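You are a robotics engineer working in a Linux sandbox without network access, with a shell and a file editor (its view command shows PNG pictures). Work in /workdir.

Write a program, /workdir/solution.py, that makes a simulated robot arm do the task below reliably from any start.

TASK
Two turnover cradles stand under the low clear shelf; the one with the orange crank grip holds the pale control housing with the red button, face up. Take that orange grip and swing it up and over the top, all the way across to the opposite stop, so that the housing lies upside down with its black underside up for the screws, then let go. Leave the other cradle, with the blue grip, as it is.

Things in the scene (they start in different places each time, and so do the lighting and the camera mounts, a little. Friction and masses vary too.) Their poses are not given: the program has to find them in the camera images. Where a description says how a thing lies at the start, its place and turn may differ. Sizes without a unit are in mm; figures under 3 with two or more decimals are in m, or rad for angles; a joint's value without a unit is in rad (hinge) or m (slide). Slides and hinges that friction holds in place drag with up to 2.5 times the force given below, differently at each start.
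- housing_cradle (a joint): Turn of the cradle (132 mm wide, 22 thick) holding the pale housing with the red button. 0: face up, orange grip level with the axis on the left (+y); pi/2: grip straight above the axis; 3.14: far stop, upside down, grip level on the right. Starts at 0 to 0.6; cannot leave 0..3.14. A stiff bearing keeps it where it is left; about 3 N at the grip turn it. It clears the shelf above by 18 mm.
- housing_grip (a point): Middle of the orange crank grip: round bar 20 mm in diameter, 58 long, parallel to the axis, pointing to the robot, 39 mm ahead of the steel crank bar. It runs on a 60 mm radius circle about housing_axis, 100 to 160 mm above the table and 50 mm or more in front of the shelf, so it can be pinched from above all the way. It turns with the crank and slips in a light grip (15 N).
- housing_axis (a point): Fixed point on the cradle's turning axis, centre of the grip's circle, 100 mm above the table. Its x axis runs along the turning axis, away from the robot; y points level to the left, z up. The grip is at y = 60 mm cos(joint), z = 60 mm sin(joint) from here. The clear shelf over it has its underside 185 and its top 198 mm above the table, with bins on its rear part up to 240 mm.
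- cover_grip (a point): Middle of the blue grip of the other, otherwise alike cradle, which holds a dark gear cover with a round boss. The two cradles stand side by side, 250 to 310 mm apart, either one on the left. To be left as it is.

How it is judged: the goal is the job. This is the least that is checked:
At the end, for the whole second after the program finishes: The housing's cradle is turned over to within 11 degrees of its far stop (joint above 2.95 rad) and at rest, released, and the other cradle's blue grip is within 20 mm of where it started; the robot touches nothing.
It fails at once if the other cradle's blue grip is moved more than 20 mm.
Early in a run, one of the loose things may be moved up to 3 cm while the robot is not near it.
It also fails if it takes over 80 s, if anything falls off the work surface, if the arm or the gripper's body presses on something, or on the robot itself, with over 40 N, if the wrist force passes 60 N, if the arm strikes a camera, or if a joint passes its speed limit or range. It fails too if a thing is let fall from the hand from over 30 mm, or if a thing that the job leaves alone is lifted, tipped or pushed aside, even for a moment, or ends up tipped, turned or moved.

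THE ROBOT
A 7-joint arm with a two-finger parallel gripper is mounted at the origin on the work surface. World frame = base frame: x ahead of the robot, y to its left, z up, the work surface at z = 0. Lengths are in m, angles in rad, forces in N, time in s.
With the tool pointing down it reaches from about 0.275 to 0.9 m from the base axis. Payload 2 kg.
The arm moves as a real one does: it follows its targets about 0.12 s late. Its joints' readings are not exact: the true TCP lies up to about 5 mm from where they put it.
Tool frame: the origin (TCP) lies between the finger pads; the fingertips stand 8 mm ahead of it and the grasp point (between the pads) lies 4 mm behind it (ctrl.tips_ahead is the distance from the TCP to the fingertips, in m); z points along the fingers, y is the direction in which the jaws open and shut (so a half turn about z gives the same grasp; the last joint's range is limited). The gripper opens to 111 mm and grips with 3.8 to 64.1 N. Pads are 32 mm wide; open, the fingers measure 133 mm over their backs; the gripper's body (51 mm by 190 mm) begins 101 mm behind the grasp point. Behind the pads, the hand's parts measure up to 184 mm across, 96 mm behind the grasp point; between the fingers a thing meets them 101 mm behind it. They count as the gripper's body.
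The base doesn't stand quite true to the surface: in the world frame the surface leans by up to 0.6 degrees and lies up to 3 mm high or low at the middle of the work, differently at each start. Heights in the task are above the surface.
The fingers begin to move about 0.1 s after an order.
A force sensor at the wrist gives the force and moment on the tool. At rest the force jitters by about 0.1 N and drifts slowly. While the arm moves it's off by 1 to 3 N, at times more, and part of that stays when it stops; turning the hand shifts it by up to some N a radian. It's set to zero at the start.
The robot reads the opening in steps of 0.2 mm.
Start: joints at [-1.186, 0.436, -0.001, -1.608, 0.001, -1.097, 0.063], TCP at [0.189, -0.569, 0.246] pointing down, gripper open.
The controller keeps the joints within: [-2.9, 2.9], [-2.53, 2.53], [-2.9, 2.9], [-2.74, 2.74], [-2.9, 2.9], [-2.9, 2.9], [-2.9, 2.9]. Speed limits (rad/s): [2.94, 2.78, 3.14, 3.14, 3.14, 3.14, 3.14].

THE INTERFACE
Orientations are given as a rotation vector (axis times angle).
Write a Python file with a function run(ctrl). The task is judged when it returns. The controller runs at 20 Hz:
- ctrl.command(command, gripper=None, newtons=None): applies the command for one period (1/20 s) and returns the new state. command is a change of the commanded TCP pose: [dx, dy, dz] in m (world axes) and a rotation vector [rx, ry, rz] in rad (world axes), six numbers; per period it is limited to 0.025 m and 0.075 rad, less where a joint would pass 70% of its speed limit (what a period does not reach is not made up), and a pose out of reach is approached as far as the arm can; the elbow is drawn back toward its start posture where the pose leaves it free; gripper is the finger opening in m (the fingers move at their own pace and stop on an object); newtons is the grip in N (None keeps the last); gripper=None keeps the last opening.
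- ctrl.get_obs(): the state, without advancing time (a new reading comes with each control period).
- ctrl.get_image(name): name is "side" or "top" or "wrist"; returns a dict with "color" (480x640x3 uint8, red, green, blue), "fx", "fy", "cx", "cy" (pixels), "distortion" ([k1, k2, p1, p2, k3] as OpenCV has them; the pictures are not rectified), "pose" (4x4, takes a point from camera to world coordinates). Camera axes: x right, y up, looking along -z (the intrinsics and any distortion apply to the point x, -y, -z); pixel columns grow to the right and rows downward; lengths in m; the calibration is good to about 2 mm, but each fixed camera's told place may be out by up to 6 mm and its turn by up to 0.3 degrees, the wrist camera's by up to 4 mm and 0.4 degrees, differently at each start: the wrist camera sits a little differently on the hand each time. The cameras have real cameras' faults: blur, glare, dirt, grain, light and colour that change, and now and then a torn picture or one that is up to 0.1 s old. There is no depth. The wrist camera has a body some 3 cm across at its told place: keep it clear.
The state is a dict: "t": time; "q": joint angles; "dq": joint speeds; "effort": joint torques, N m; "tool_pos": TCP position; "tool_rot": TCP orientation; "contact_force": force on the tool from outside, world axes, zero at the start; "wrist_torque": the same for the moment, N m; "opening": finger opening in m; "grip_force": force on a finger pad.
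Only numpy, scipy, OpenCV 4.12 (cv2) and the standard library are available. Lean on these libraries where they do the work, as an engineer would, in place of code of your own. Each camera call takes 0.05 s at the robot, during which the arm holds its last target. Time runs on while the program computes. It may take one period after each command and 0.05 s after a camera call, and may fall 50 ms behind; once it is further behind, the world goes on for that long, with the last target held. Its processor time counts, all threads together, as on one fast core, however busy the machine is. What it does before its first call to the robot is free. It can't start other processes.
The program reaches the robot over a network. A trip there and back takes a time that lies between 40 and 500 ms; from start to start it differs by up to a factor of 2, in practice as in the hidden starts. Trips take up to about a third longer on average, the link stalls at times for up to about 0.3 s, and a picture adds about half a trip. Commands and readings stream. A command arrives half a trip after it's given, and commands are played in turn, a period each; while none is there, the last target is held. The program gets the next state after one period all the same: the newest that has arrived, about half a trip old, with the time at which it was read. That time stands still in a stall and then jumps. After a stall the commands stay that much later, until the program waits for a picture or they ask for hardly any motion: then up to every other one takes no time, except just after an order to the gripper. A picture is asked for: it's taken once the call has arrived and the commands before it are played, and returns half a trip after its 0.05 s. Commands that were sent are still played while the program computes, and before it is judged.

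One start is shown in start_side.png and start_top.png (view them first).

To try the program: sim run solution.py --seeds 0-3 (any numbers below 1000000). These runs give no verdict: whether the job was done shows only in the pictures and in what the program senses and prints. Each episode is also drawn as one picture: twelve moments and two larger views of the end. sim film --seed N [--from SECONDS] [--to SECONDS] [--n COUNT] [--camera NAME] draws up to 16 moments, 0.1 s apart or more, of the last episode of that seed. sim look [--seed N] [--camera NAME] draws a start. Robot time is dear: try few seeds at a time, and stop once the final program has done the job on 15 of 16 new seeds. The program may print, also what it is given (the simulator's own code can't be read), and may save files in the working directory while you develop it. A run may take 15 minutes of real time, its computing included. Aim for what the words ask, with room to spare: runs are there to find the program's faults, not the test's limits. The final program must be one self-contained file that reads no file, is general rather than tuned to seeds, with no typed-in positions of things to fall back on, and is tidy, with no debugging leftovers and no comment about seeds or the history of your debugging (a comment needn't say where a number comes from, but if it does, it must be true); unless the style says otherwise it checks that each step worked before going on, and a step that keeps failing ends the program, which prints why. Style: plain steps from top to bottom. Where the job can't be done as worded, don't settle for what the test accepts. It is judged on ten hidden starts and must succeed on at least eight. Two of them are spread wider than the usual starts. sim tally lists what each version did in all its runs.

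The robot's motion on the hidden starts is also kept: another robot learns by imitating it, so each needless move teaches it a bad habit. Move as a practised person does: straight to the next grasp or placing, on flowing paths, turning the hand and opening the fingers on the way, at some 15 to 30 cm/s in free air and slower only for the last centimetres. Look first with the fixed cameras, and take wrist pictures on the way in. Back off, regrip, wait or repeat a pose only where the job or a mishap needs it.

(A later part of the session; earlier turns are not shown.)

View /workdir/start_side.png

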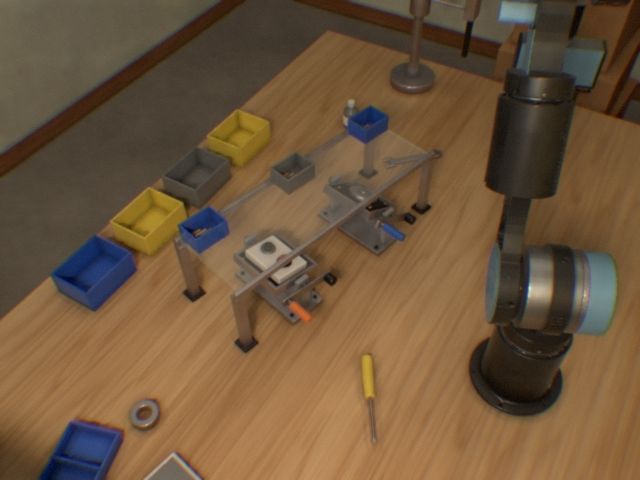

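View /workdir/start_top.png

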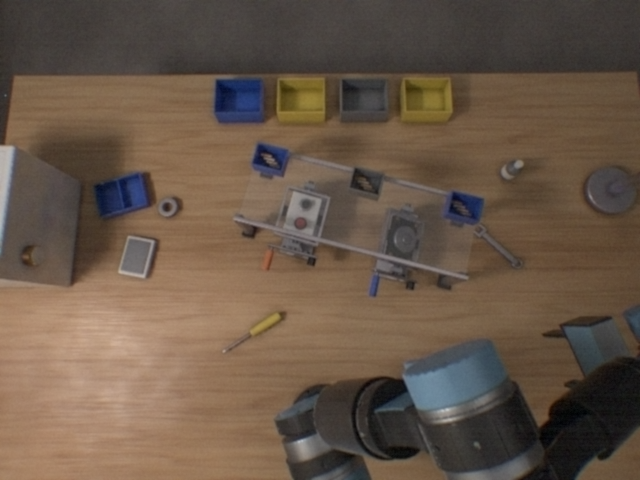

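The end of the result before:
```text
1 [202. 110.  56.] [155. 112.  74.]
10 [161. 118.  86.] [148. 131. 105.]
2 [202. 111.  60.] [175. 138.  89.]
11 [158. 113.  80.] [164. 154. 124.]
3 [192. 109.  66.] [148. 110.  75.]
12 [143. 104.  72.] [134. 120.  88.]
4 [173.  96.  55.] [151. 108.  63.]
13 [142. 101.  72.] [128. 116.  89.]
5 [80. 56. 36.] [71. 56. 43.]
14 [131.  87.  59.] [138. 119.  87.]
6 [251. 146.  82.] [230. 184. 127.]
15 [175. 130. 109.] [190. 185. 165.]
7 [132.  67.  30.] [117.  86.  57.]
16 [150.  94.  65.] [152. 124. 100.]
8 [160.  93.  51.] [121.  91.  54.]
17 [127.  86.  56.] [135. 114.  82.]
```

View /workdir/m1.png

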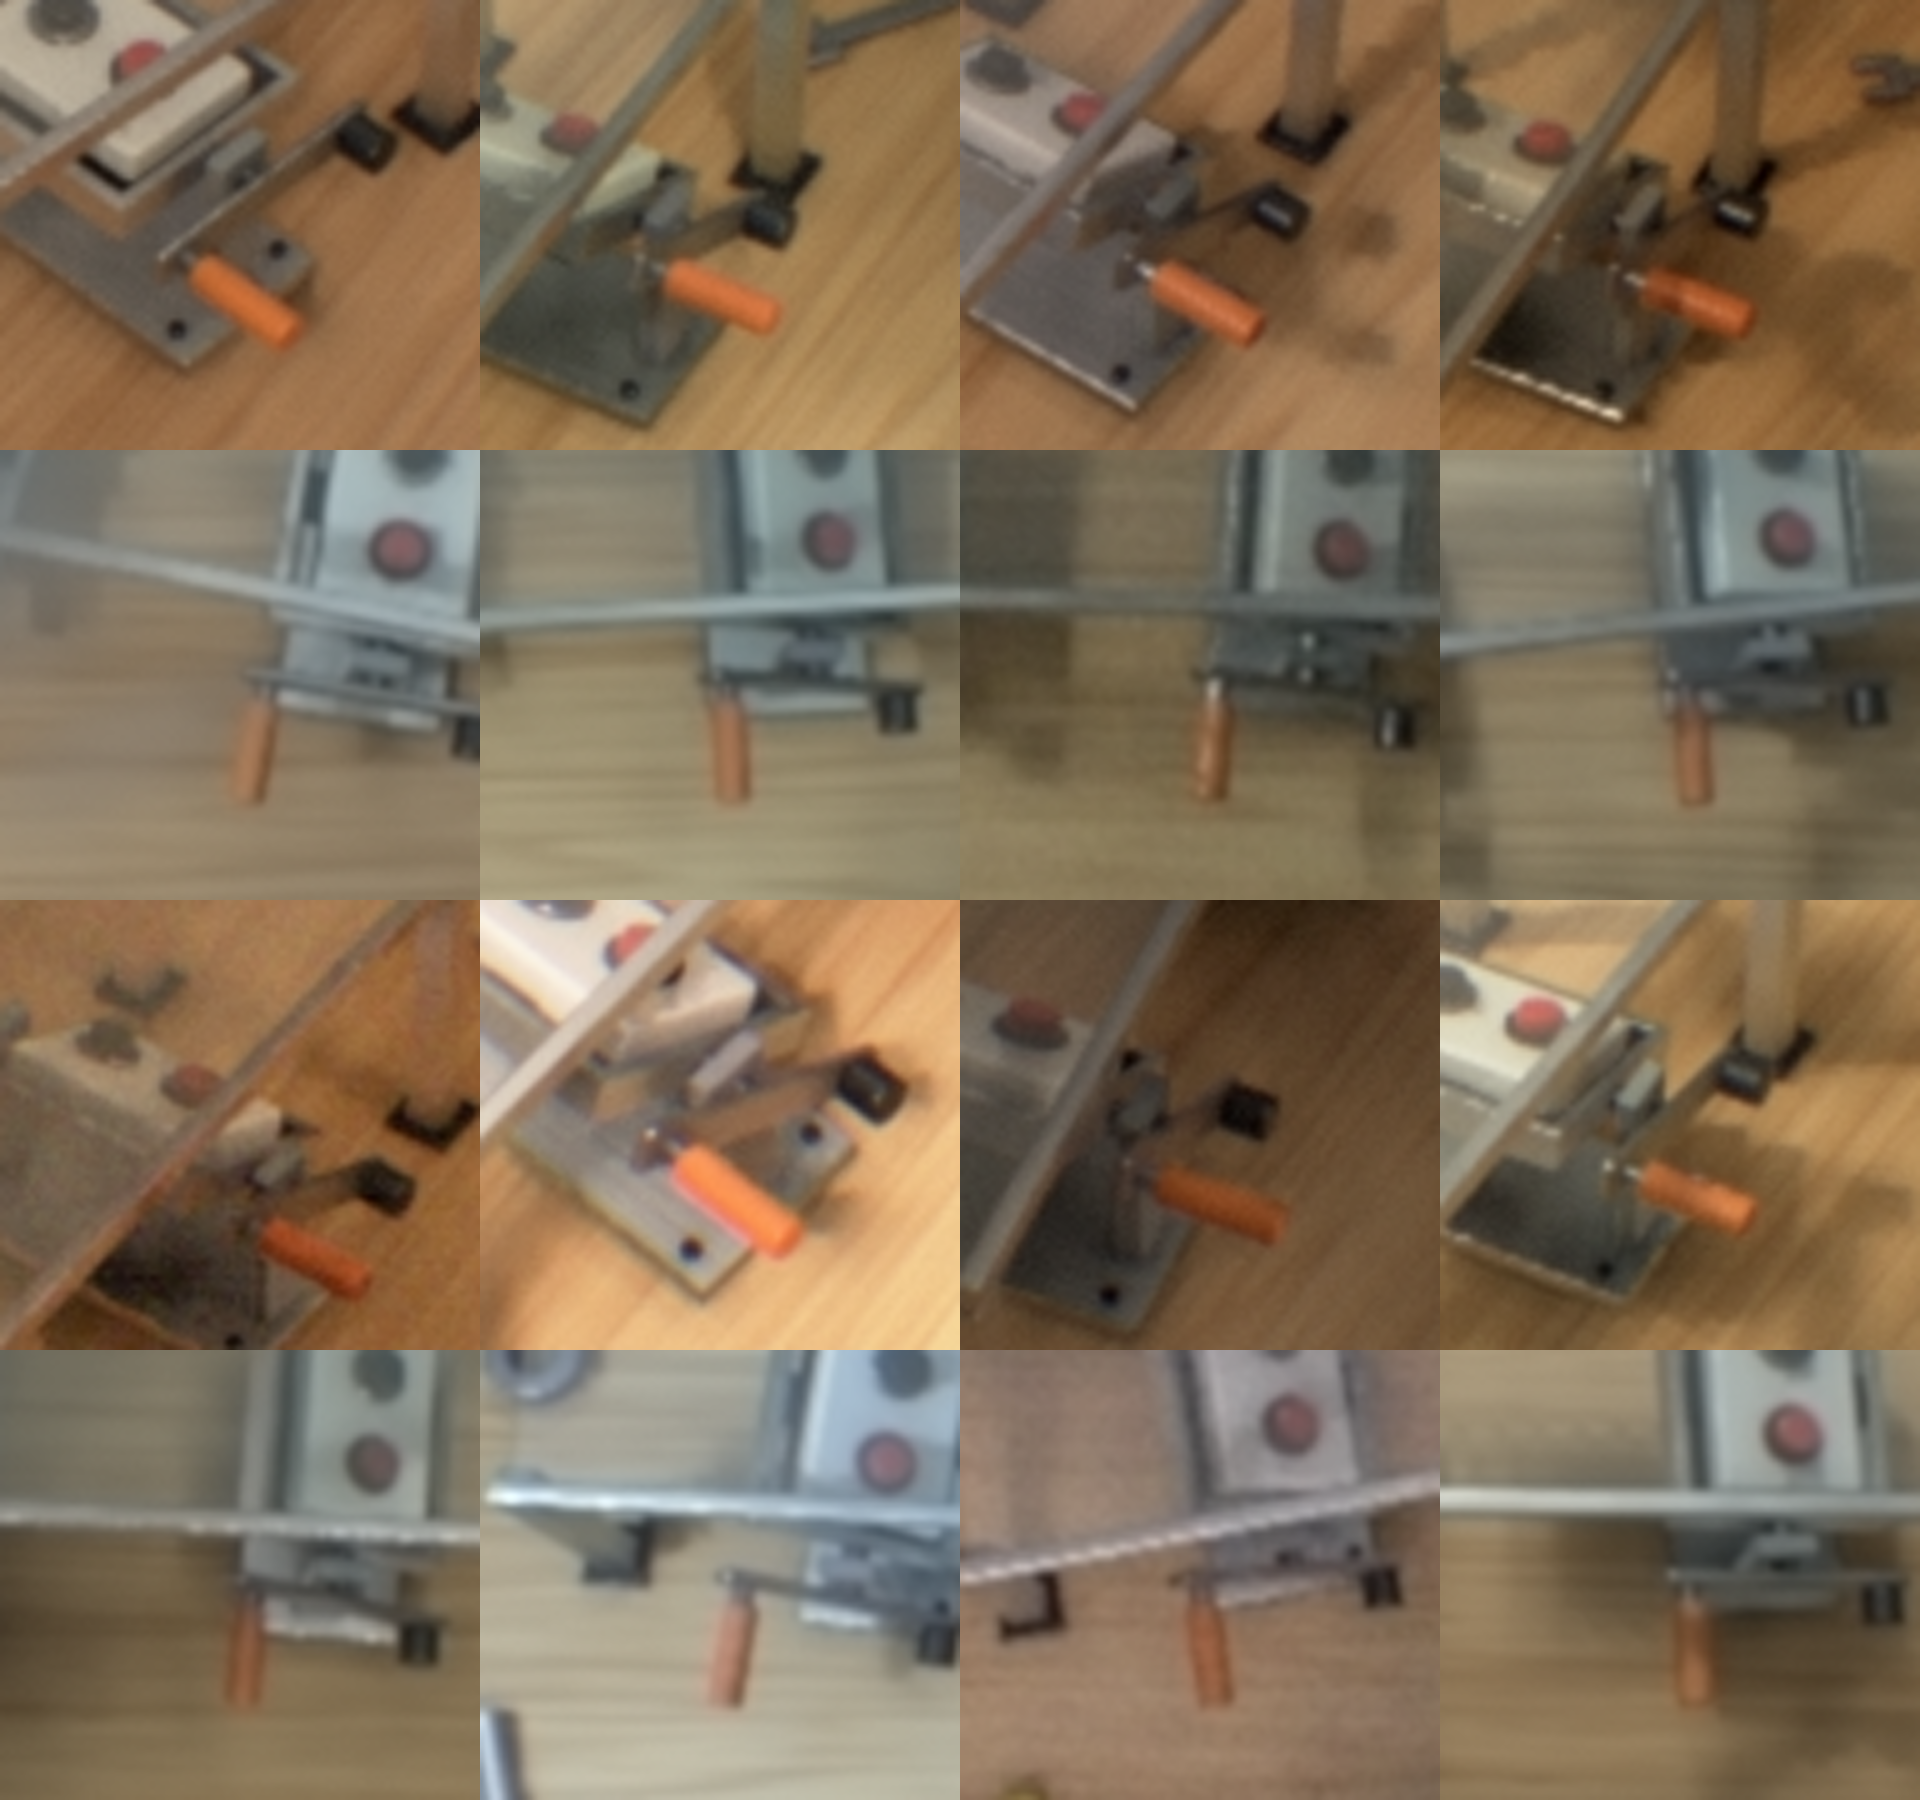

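```bash
cd /workdir; cat > t0.py <<'E'
import cv2,numpy as np
def redness(im):
    f=cv2.GaussianBlur(im.astype(np.float32),(0,0),0.8)+8
    return np.log(f[...,0]/f[...,1])
out=[]
for i in list(range(1,9))+list(range(10,18)):
    im=cv2.imread(f'pics/look_{i}.png')[...,::-1]
    r=redness(im)
    bg=cv2.morphologyEx(cv2.GaussianBlur(r,(0,0),1),cv2.MORPH_OPEN,np.ones((21,21),np.uint8))
    bg=cv2.medianBlur(np.clip(r*150+60,0,255).astype(np.uint8),61).astype(np.float32);bg=(bg-60)/150
    out.append(np.clip((r-bg)*700,0,255).astype(np.uint8)[100:420,120:560])
cv2.imwrite('m1.png',np.vstack([np.hstack(out[k:k+4]) for k in range(0,16,4)]))
E
python3 t0.py
```

View /workdir/m1.png

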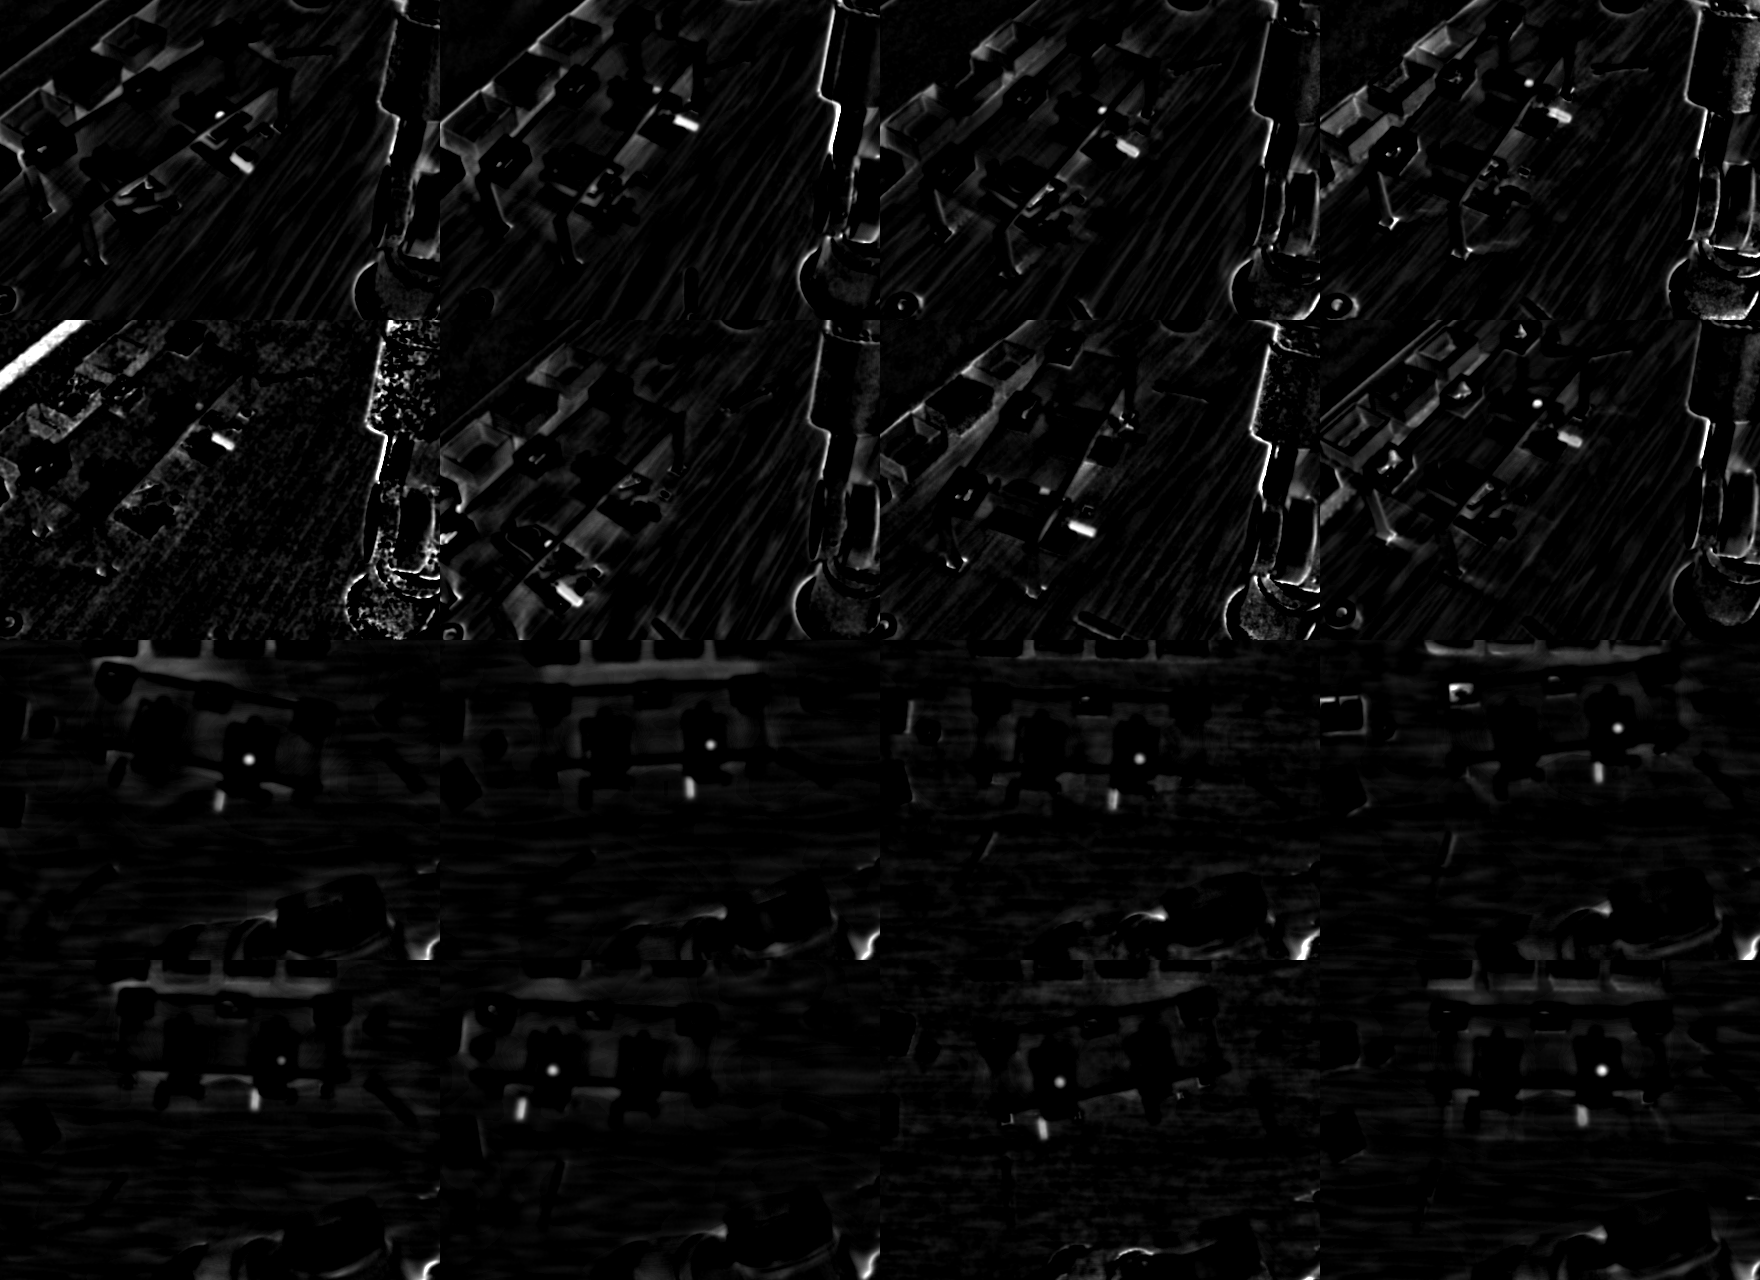

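```bash
cd /workdir; cat > base.py <<'E'
import cv2
import numpy as np
from scipy.ndimage import maximum_filter, map_coordinates
from scipy.optimize import least_squares
from scipy.spatial.transform import Rotation

DT = 0.05
GRIP_RADIUS, GRIP_LENGTH = 0.010, 0.058
CRANK_RADIUS, AXIS_HEIGHT = 0.060, 0.100
UP = np.array([0.0, 0.0, 1.0])


class Failure(Exception):
    pass


class View:
    def __init__(self, image):
        self.color = image["color"]
        self.matrix = np.array([[image["fx"], 0, image["cx"]], [0, image["fy"], image["cy"]], [0, 0, 1]])
        self.distortion = np.asarray(image["distortion"], float)
        pose = np.asarray(image["pose"])
        self.origin = pose[:3, 3]
        self.axes = pose[:3, :3] * [1, -1, -1]
        smooth = cv2.GaussianBlur(self.color.astype(np.float32), (0, 0), 0.8) + 8
        self.redness = np.log(smooth[..., 0] / smooth[..., 1])

    def project(self, points):
        local = (np.reshape(points, (-1, 3)) - self.origin) @ self.axes
        pixels, _ = cv2.projectPoints(local, np.zeros(3), np.zeros(3), self.matrix, self.distortion)
        return pixels.reshape(np.shape(points)[:-1] + (2,))

    def plan(self, layer, corner, shape, cell, height):
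        """layer resampled on a level plane: rows along x, columns along y"""
        to_world = np.array([[0, cell, corner[0]], [cell, 0, corner[1]], [0, 0, height]])
        to_world[:, 2] -= self.origin
        to_camera = self.axes.T @ to_world
        maps = cv2.initUndistortRectifyMap(self.matrix, self.distortion, np.linalg.inv(to_camera), np.eye(3), shape[::-1], cv2.CV_32FC1)
        return cv2.remap(layer, *maps, cv2.INTER_LINEAR, borderMode=cv2.BORDER_REPLICATE)


def heading(yaw):
    return np.array([np.cos(yaw), np.sin(yaw), 0.0]), np.array([-np.sin(yaw), np.cos(yaw), 0.0])


def red_bars(view, corner, size, height, count, cell=0.003):
    shape = tuple(int(s / cell) for s in size)
    plan = cv2.GaussianBlur(view.plan(view.redness, corner, shape, cell, height), (0, 0), 0.003 / cell)
    yaws = np.radians(np.arange(-50, 51, 5))
    scores = []
    for yaw in yaws:
        ahead, left = heading(yaw)
        def at(layer, offset):
            shift = np.array([[1, 0, -offset[1] / cell], [0, 1, -offset[0] / cell]])
            return cv2.warpAffine(layer, shift, shape[::-1], borderMode=cv2.BORDER_REPLICATE)
        ridge = plan - np.maximum(at(plan, 0.018 * left), at(plan, -0.018 * left))
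        parts = [at(ridge, s * ahead) for s in (-0.021, -0.010, 0.0, 0.010, 0.021)]
        scores.append(0.7 * np.min(parts, axis=0) + 0.3 * np.mean(parts, axis=0))
    best = np.max(scores, axis=0)
    rows, cols = np.nonzero((best == maximum_filter(best, int(0.04 / cell))) & (best > 0.03))
    bars = [(best[r, c], np.array([corner[0] + r * cell, corner[1] + c * cell, height]), yaws[np.argmax([s[r, c] for s in scores])]) for r, c in zip(rows, cols)]
    return sorted(bars, key=lambda b: -b[0])[:count]


def locate_from_afar(top, side, log=None):
    found = []
    bars = [red_bars(v, (0.2, -0.55), (0.65, 1.1), AXIS_HEIGHT + 0.017, 6) for v in (top, side)]
    if log: log(bars)
    for s1, p1, y1 in bars[0]:
        for s2, p2, y2 in bars[1]:
            r1, r2 = p1 - top.origin, p2 - side.origin
            a, b = np.linalg.lstsq(np.c_[r1, -r2], side.origin - top.origin, rcond=None)[0]
            q1, q2 = top.origin + a * r1, side.origin + b * r2
            p = (q1 + q2) / 2
            if np.linalg.norm(q1 - q2) < 0.03 and 0.07 < p[2] < 0.165 and abs(y1 - y2) < 0.35:
                found.append((s1 * s2, p, (y1 + y2) / 2))
    return max(found, key=lambda f: f[0]) if found else None
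E
cat > t1.py <<'E'
from base import *
import pickle,glob,time
np.set_printoptions(precision=3,suppress=True)
for f in sorted(glob.glob('data/cap*')):
    d=pickle.load(open(f,'rb')); t=time.process_time()
    print(locate_from_afar(View(d['top']),View(d['side']),print),time.process_time()-t)
for i in range(8):
  for n,k in(('top',10+i),('side',1+i)):
    im=dict(d[n]);im['color']=cv2.imread(f'pics/look_{k}.png')[...,::-1]
    print(i,n,[(round(float(s),2),p[:2],round(np.degrees(y))) for s,p,y in red_bars(View(im),(0.2,-.55),(.65,1.1),.117,3)])
E
python3 t1.py | sed 's/np.float..//g; s/array//g'
```

```text
[[((0.15595853), ([0.743, 0.269, 0.117]), (0.8726646259971648)), ((0.14994687), ([ 0.473, -0.127,  0.117]), (0.0)), ((0.095636845), ([ 0.758, -0.304,  0.117]), (0.8726646259971648)), ((0.05902131), ([ 0.596, -0.193,  0.117]), (-0.6108652381980153)), ((0.030821934), ([ 0.755, -0.016,  0.117]), (0.8726646259971648))], [((0.24697098), ([ 0.476, -0.145,  0.117]), (0.0)), ((0.16203144), ([ 0.239, -0.415,  0.117]), (-0.7853981633974483)), ((0.15847886), ([0.77 , 0.182, 0.117]), (0.8726646259971648)), ((0.14903885), ([ 0.215, -0.403,  0.117]), (-0.08726646259971647)), ((0.100558005), ([ 0.746, -0.457,  0.117]), (-0.8726646259971648)), ((0.09466069), ([0.605, 0.173, 0.117]), (0.0))]]
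((0.037032526), ([ 0.468, -0.125,  0.14 ]), (0.0)) 0.39376598100000004
[[((0.1505154), ([0.812, 0.251, 0.117]), (0.7853981633974483)), ((0.14478575), ([ 0.68 , -0.319,  0.117]), (0.8726646259971648)), ((0.10228361), ([ 0.443, -0.058,  0.117]), (-0.08726646259971647)), ((0.07542827), ([0.668, 0.494, 0.117]), (0.0)), ((0.063348845), ([ 0.56 , -0.142,  0.117]), (0.0)), ((0.046552982), ([0.836, 0.245, 0.117]), (-0.4363323129985824))], [((0.2294833), ([ 0.437, -0.046,  0.117]), (-0.17453292519943295)), ((0.18659428), ([0.827, 0.17 , 0.117]), (0.8726646259971648)), ((0.13087463), ([0.845, 0.239, 0.117]), (-0.2617993877991494)), ((0.11777362), ([ 0.242, -0.403,  0.117]), (-0.8726646259971648)), ((0.088144764), ([0.533, 0.182, 0.117]), (0.8726646259971648)), ((0.08124102), ([ 0.701, -0.394,  0.117]), (0.7853981633974483))]]
((0.023472382), ([ 0.445, -0.059,  0.1  ]), (-0.1308996938995747)) 0.3355100839999998
0 top [(0.15, ([0.812, 0.251]), 45), (0.15, ([ 0.68 , -0.319]), 50), (0.1, ([ 0.443, -0.058]), -5)]
0 side [(0.23, ([ 0.437, -0.046]), -10), (0.2, ([0.827, 0.17 ]), 50), (0.14, ([0.845, 0.239]), -15)]
1 top [(0.15, ([0.74 , 0.254]), 50), (0.15, ([ 0.479, -0.142]), 5), (0.09, ([ 0.761, -0.313]), 50)]
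1 side [(0.26, ([ 0.485, -0.16 ]), 0), (0.19, ([ 0.2  , -0.424]), -15), (0.18, ([0.761, 0.182]), 50)]
2 top [(0.12, ([0.74 , 0.254]), 45), (0.11, ([ 0.443, -0.094]), 0), (0.1, ([ 0.716, -0.313]), 50)]
2 side [(0.18, ([ 0.434, -0.091]), -5), (0.14, ([ 0.749, -0.364]), 20), (0.11, ([ 0.254, -0.385]), -50)]
3 top [(0.15, ([ 0.521, -0.223]), 0), (0.13, ([0.761, 0.188]), 0), (0.09, ([0.713, 0.512]), 5)]
3 side [(0.23, ([0.779, 0.122]), -50), (0.16, ([ 0.203, -0.337]), -50), (0.15, ([ 0.845, -0.406]), 5)]
4 top [(0.16, ([0.791, 0.185]), 50), (0.14, ([ 0.5  , -0.154]), 0), (0.07, ([ 0.758, -0.373]), 50)]
4 side [(0.26, ([ 0.239, -0.379]), -10), (0.26, ([ 0.536, -0.133]), -5), (0.23, ([ 0.203, -0.349]), -50)]
5 top [(0.16, ([0.773, 0.425]), 45), (0.15, ([0.476, 0.329]), -5), (0.12, ([ 0.728, -0.154]), 50)]
5 side [(0.25, ([0.452, 0.329]), -5), (0.19, ([0.761, 0.365]), 50), (0.11, ([0.647, 0.446]), -30)]
6 top [(0.15, ([0.419, 0.101]), 15), (0.05, ([0.662, 0.473]), -15), (0.05, ([0.551, 0.053]), 15)]
6 side [(0.27, ([0.431, 0.113]), 10), (0.23, ([ 0.212, -0.355]), 0), (0.21, ([ 0.245, -0.367]), -45)]
7 top [(0.1, ([ 0.737, -0.373]), 50), (0.1, ([ 0.455, -0.175]), 0), (0.08, ([0.752, 0.2  ]), 50)]
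7 side [(0.21, ([ 0.2  , -0.337]), -45), (0.15, ([ 0.845, -0.481]), -20), (0.13, ([0.806, 0.107]), -45)]
```

```bash
cd /workdir; python3 - <<'E'
s=open('base.py').read()
s=s.replace("""    plan = cv2.GaussianBlur(view.plan(view.redness, corner, shape, cell, height), (0, 0), 0.003 / cell)
""","""    plan = view.plan(view.redness, corner, shape, cell, height)
    plan = cv2.GaussianBlur(np.maximum(plan, np.percentile(plan, 65)), (0, 0), 0.003 / cell)
""")
open('base.py','w').write(s)
E
python3 t1.py | sed 's/np.float..//g; s/array//g'
```

```text
[[((0.14989004), ([ 0.473, -0.127,  0.117]), (0.0))], [((0.24697097), ([ 0.476, -0.145,  0.117]), (0.0)), ((0.15856178), ([ 0.242, -0.421,  0.117]), (-0.8726646259971648)), ((0.1485011), ([ 0.212, -0.403,  0.117]), (-0.08726646259971647)), ((0.048069358), ([0.659, 0.308, 0.117]), (-0.2617993877991494)), ((0.03921083), ([0.734, 0.263, 0.117]), (-0.6108652381980153)), ((0.030386003), ([0.806, 0.263, 0.117]), (-0.7853981633974483))]]
((0.037018485), ([ 0.468, -0.125,  0.14 ]), (0.0)) 0.22751270099999998
[[((0.10177919), ([ 0.44 , -0.058,  0.117]), (-0.17453292519943295))], [((0.21001399), ([ 0.428, -0.043,  0.117]), (-0.17453292519943295)), ((0.10129896), ([ 0.239, -0.4  ,  0.117]), (-0.6981317007977318)), ((0.037509747), ([0.533, 0.32 , 0.117]), (-0.6981317007977318)), ((0.036729872), ([0.752, 0.254, 0.117]), (-0.5235987755982988)), ((0.034400534), ([0.707, 0.284, 0.117]), (-0.4363323129985824)), ((0.033480015), ([0.608, 0.485, 0.117]), (-0.6981317007977318))]]
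((0.021375054), ([ 0.44 , -0.06 ,  0.093]), (-0.17453292519943295)) 0.20951380800000008
0 top [(0.1, ([ 0.44 , -0.058]), -10)]
0 side [(0.21, ([ 0.428, -0.043]), -10), (0.11, ([ 0.239, -0.4  ]), -40), (0.04, ([0.752, 0.254]), -25)]
1 top [(0.15, ([ 0.479, -0.142]), 5)]
1 side [(0.26, ([ 0.485, -0.16 ]), 0), (0.19, ([ 0.2  , -0.424]), -15), (0.17, ([ 0.26 , -0.445]), -45)]
2 top [(0.11, ([ 0.443, -0.094]), -5), (0.07, ([0.665, 0.488]), 0), (0.04, ([0.326, 0.242]), -25)]
2 side [(0.18, ([ 0.434, -0.091]), -5), (0.1, ([ 0.251, -0.385]), -50), (0.07, ([ 0.209, -0.367]), 0)]
3 top [(0.15, ([ 0.521, -0.223]), 0), (0.12, ([0.761, 0.188]), 0), (0.07, ([0.719, 0.446]), 5)]
3 side [(0.16, ([ 0.203, -0.34 ]), -50), (0.13, ([ 0.281, -0.412]), -50), (0.12, ([ 0.515, -0.175]), 0)]
4 top [(0.14, ([ 0.5  , -0.154]), 0)]
4 side [(0.26, ([ 0.239, -0.379]), -10), (0.25, ([ 0.539, -0.133]), -5), (0.24, ([ 0.203, -0.352]), -50)]
5 top [(0.15, ([0.476, 0.329]), -5), (0.05, ([0.704, 0.503]), 0)]
5 side [(0.23, ([0.452, 0.329]), -5), (0.09, ([0.65 , 0.446]), -30), (0.08, ([ 0.272, -0.406]), -50)]
6 top [(0.14, ([0.422, 0.101]), 15)]
6 side [(0.27, ([0.431, 0.113]), 10), (0.23, ([ 0.212, -0.355]), 0), (0.2, ([ 0.245, -0.37 ]), -50)]
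7 top [(0.1, ([ 0.455, -0.175]), 0)]
7 side [(0.19, ([ 0.2 , -0.34]), -50), (0.13, ([ 0.845, -0.481]), -20), (0.11, ([ 0.491, -0.178]), 0)]
```

```bash
cd /workdir; cat base.py > ex1.py; cat >> ex1.py <<'E'

import pickle,time
def down(yaw):
    return Rotation.from_euler('z',yaw)*Rotation.from_euler('x',np.pi)
def run(ctrl):
    d={n:ctrl.get_image(n) for n in('top','side')}
    _,g,yaw=locate_from_afar(View(d['top']),View(d['side']))
    o=ctrl.get_obs(); pos=o['tool_pos'].copy(); rot=Rotation.from_rotvec(o['tool_rot']); log=[]
    def move(p,r,T):
        nonlocal pos,rot
        n=int(T/DT); s=np.linspace(0,1,n+1); s=s**3*(10-15*s+6*s*s)
        w=(r*rot.inv()).as_rotvec()
        for ds in np.diff(s):
            log.append(ctrl.command(np.r_[(p-pos)*ds,w*ds],gripper=0.055))
        pos,rot=p,r
    a,l=heading(yaw)
    h=g-0.025*a; h[2]=0.235
    move(h,down(yaw),3.5)
    d['w1']=ctrl.get_image('wrist'); d['o1']=ctrl.get_obs()
    d['w1b']=ctrl.get_image('wrist')
    move(g+UP*0.06,down(yaw),1)
    d['w2']=ctrl.get_image('wrist'); d['o2']=ctrl.get_obs()
    d['log']=log; d['g']=g; d['yaw']=yaw
    print(g,yaw,h,d['o1'])
    pickle.dump(d,open(f'data/ex1_{time.time_ns()}.pkl','wb'))
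E
sim run ex1.py --seeds 0-4; python3 -c "
import pickle,glob,cv2,numpy as np
D=[pickle.load(open(f,'rb')) for f in sorted(glob.glob('data/ex1*'))]
im=[d['w1']['color'] for d in D]+[d['w2']['color'] for d in D[:4]]
cv2.imwrite('m1.png',np.vstack([np.hstack(im[k:k+3]) for k in (0,3,6)])[...,::-1])"
```

View /workdir/m1.png

```text
seed 0: ran (9.87 s, 0.17 s of it while the program computed)
  peaks (forces smoothed over 0.04 s; joint_speed as a share of its limit): {'wrist_N': 0.7, 'joint_speed': 0.17}
  printed:
    [ 0.44040749 -0.06009205  0.09320777] -0.17453292519943295 [ 0.41578729 -0.05575085  0.235     ] {'t': 5.8167, 'q': array([-0.21530819,  0.11059746,  0.19089572, -2.09027773, -0.02674094,
           -0.94148785,  0.16459329]), 'dq': array([-1.68933729e-03,  6.39307867e-04, -6.14846101e-05,  1.49341192e-03,
            2.79669707e-03,  2.70616165e-03,  3.76290661e-04]), 'effort': array([ -3.01924838, -16.07956425,  -0.06225586,  13.95881443,
            -0.15564119,  -0.36880535,  -0.08332989]), 'tool_pos': array([ 0.41582557, -0.05634887,  0.23565899]), 'tool_rot': array([ 3.12906622e+00, -2.73598765e-01,  2.24812936e-03]), 'contact_force': array([-0.50898142, -0.1928368 , -0.12274934]), 'wrist_torque': array([-0.00015421,  0.01984486,  0.00762812]), 'grip_force': 0.0, 'opening': 0.054924}
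seed 1: ran (8.72 s, 0.16 s of it while the program computed)
  peaks (forces smoothed over 0.04 s; joint_speed as a share of its limit): {'wrist_N': 0.41, 'joint_speed': 0.15}
  printed:
    [ 0.46766089 -0.12485661  0.13992821] 0.0 [ 0.44266089 -0.12485661  0.235     ] {'t': 5.1417, 'q': array([-0.34744193,  0.18195095,  0.18090153, -2.00229309, -0.04015166,
           -0.96010054, -0.14652714]), 'dq': array([-2.83184383e-03, -6.69195414e-06, -3.11634550e-03,  3.69904384e-04,
            3.73922330e-03, -8.82041365e-04, -2.20609673e-03]), 'effort': array([ -0.6014786 , -19.64747723,  -0.78290588,  14.15382743,
            -0.1843166 ,  -0.32876975,  -0.09314192]), 'tool_pos': array([ 0.44252087, -0.12502558,  0.23534782]), 'tool_rot': array([3.14117760e+00, 1.24150143e-04, 7.36432828e-04]), 'contact_force': array([0.46892931, 0.58161807, 0.3589158 ]), 'wrist_torque': array([ 0.01539277, -0.02445213,  0.00890534]), 'grip_force': 0.0, 'opening': 0.054924}
seed 2: ran (8.48 s, 0.12 s of it while the program computed)
  peaks (forces smoothed over 0.04 s; joint_speed as a share of its limit): {'wrist_N': 0.54, 'joint_speed': 0.16}
  printed:
    [ 0.45231069 -0.09508399  0.12098857] -0.04363323129985824 [ 0.42733448 -0.09399351  0.235     ] {'t': 5.0, 'q': array([-0.2920831 ,  0.14381665,  0.1836474 , -2.05099093, -0.03276755,
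           -0.94868461, -0.04770115]), 'dq': array([ 1.71841552e-03,  1.61445051e-03, -1.44267852e-04,  1.40175765e-06,
            5.70603703e-03, -3.50228964e-05, -2.28461548e-03]), 'effort': array([ -1.08669653, -17.74951591,  -0.78451309,  13.95578206,
            -0.20220205,  -0.35415634,  -0.08522704]), 'tool_pos': array([ 0.42735528, -0.09454674,  0.23525516]), 'tool_rot': array([ 3.14033449e+00, -6.83263290e-02,  1.09582819e-03]), 'contact_force': array([ 0.22969903,  0.17473   , -0.12591501]), 'wrist_torque': array([ 0.01143753, -0.00556233, -0.00057636]), 'grip_force': 0.0, 'opening': 0.054924}
seed 3: ran (8.64 s, 0.11 s of it while the program computed)
  peaks (forces smoothed over 0.04 s; joint_speed as a share of its limit): {'wrist_N': 0.4, 'joint_speed': 0.13}
  printed:
    [ 0.50579027 -0.19455588  0.12996024] -0.08726646259971647 [ 0.4808854  -0.19237699  0.235     ] {'t': 5.0583, 'q': array([-0.44693352,  0.28025046,  0.17392146, -1.86836149, -0.05738357,
           -0.99708994, -0.16122957]), 'dq': array([-7.08931315e-04,  1.24803192e-03, -1.57454064e-05, -2.62216540e-03,
            3.61940479e-03, -3.48009066e-04, -9.69515169e-04]), 'effort': array([  0.05664215, -25.97966399,  -1.48109172,  14.27295468,
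            -0.21662146,  -0.37761204,  -0.09484655]), 'tool_pos': array([ 0.48084856, -0.19290907,  0.2352696 ]), 'tool_rot': array([ 3.13814935e+00, -1.37070501e-01,  8.88982674e-04]), 'contact_force': array([-0.34236289,  0.13582671, -0.37790974]), 'wrist_torque': array([ 0.02175384, -0.00451603, -0.0024166 ]), 'grip_force': 0.0, 'opening': 0.054924}
seed 4: ran (9.7 s, 0.11 s of it while the program computed)
  peaks (forces smoothed over 0.04 s; joint_speed as a share of its limit): {'wrist_N': 1.98, 'joint_speed': 0.15}
  printed:
    [ 0.50391487 -0.13665653  0.12803078] -0.04363323129985824 [ 0.47893867 -0.13556604  0.235     ] {'t': 5.7083, 'q': array([-0.35433635,  0.243883  ,  0.18764568, -1.9183025 , -0.05436452,
           -0.98287868, -0.09838685]), 'dq': array([-0.00191232,  0.00205503, -0.00062822,  0.00056254,  0.00276025,
            0.00069639, -0.00164778]), 'effort': array([ -1.08534404, -23.5328086 ,  -0.70106131,  14.3274131 ,
            -0.17203835,  -0.31963898,  -0.09241039]), 'tool_pos': array([ 0.47893911, -0.13614068,  0.23567934]), 'tool_rot': array([ 3.14047942e+00, -6.85047281e-02,  2.02128504e-03]), 'contact_force': array([0.65316765, 0.06096233, 0.03130228]), 'wrist_torque': array([ 0.00708813, -0.02878637,  0.00536947]), 'grip_force': 0.0, 'opening': 0.054924}
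seed 0 drawn, picture: /workdir/pics/film_7_0.png
seed 1 drawn, picture: /workdir/pics/film_7_1.png
seed 2 drawn, picture: /workdir/pics/film_7_2.png
seed 3 drawn, picture: /workdir/pics/film_7_3.png
seed 4 drawn, picture: /workdir/pics/film_7_4.png
5 run
```

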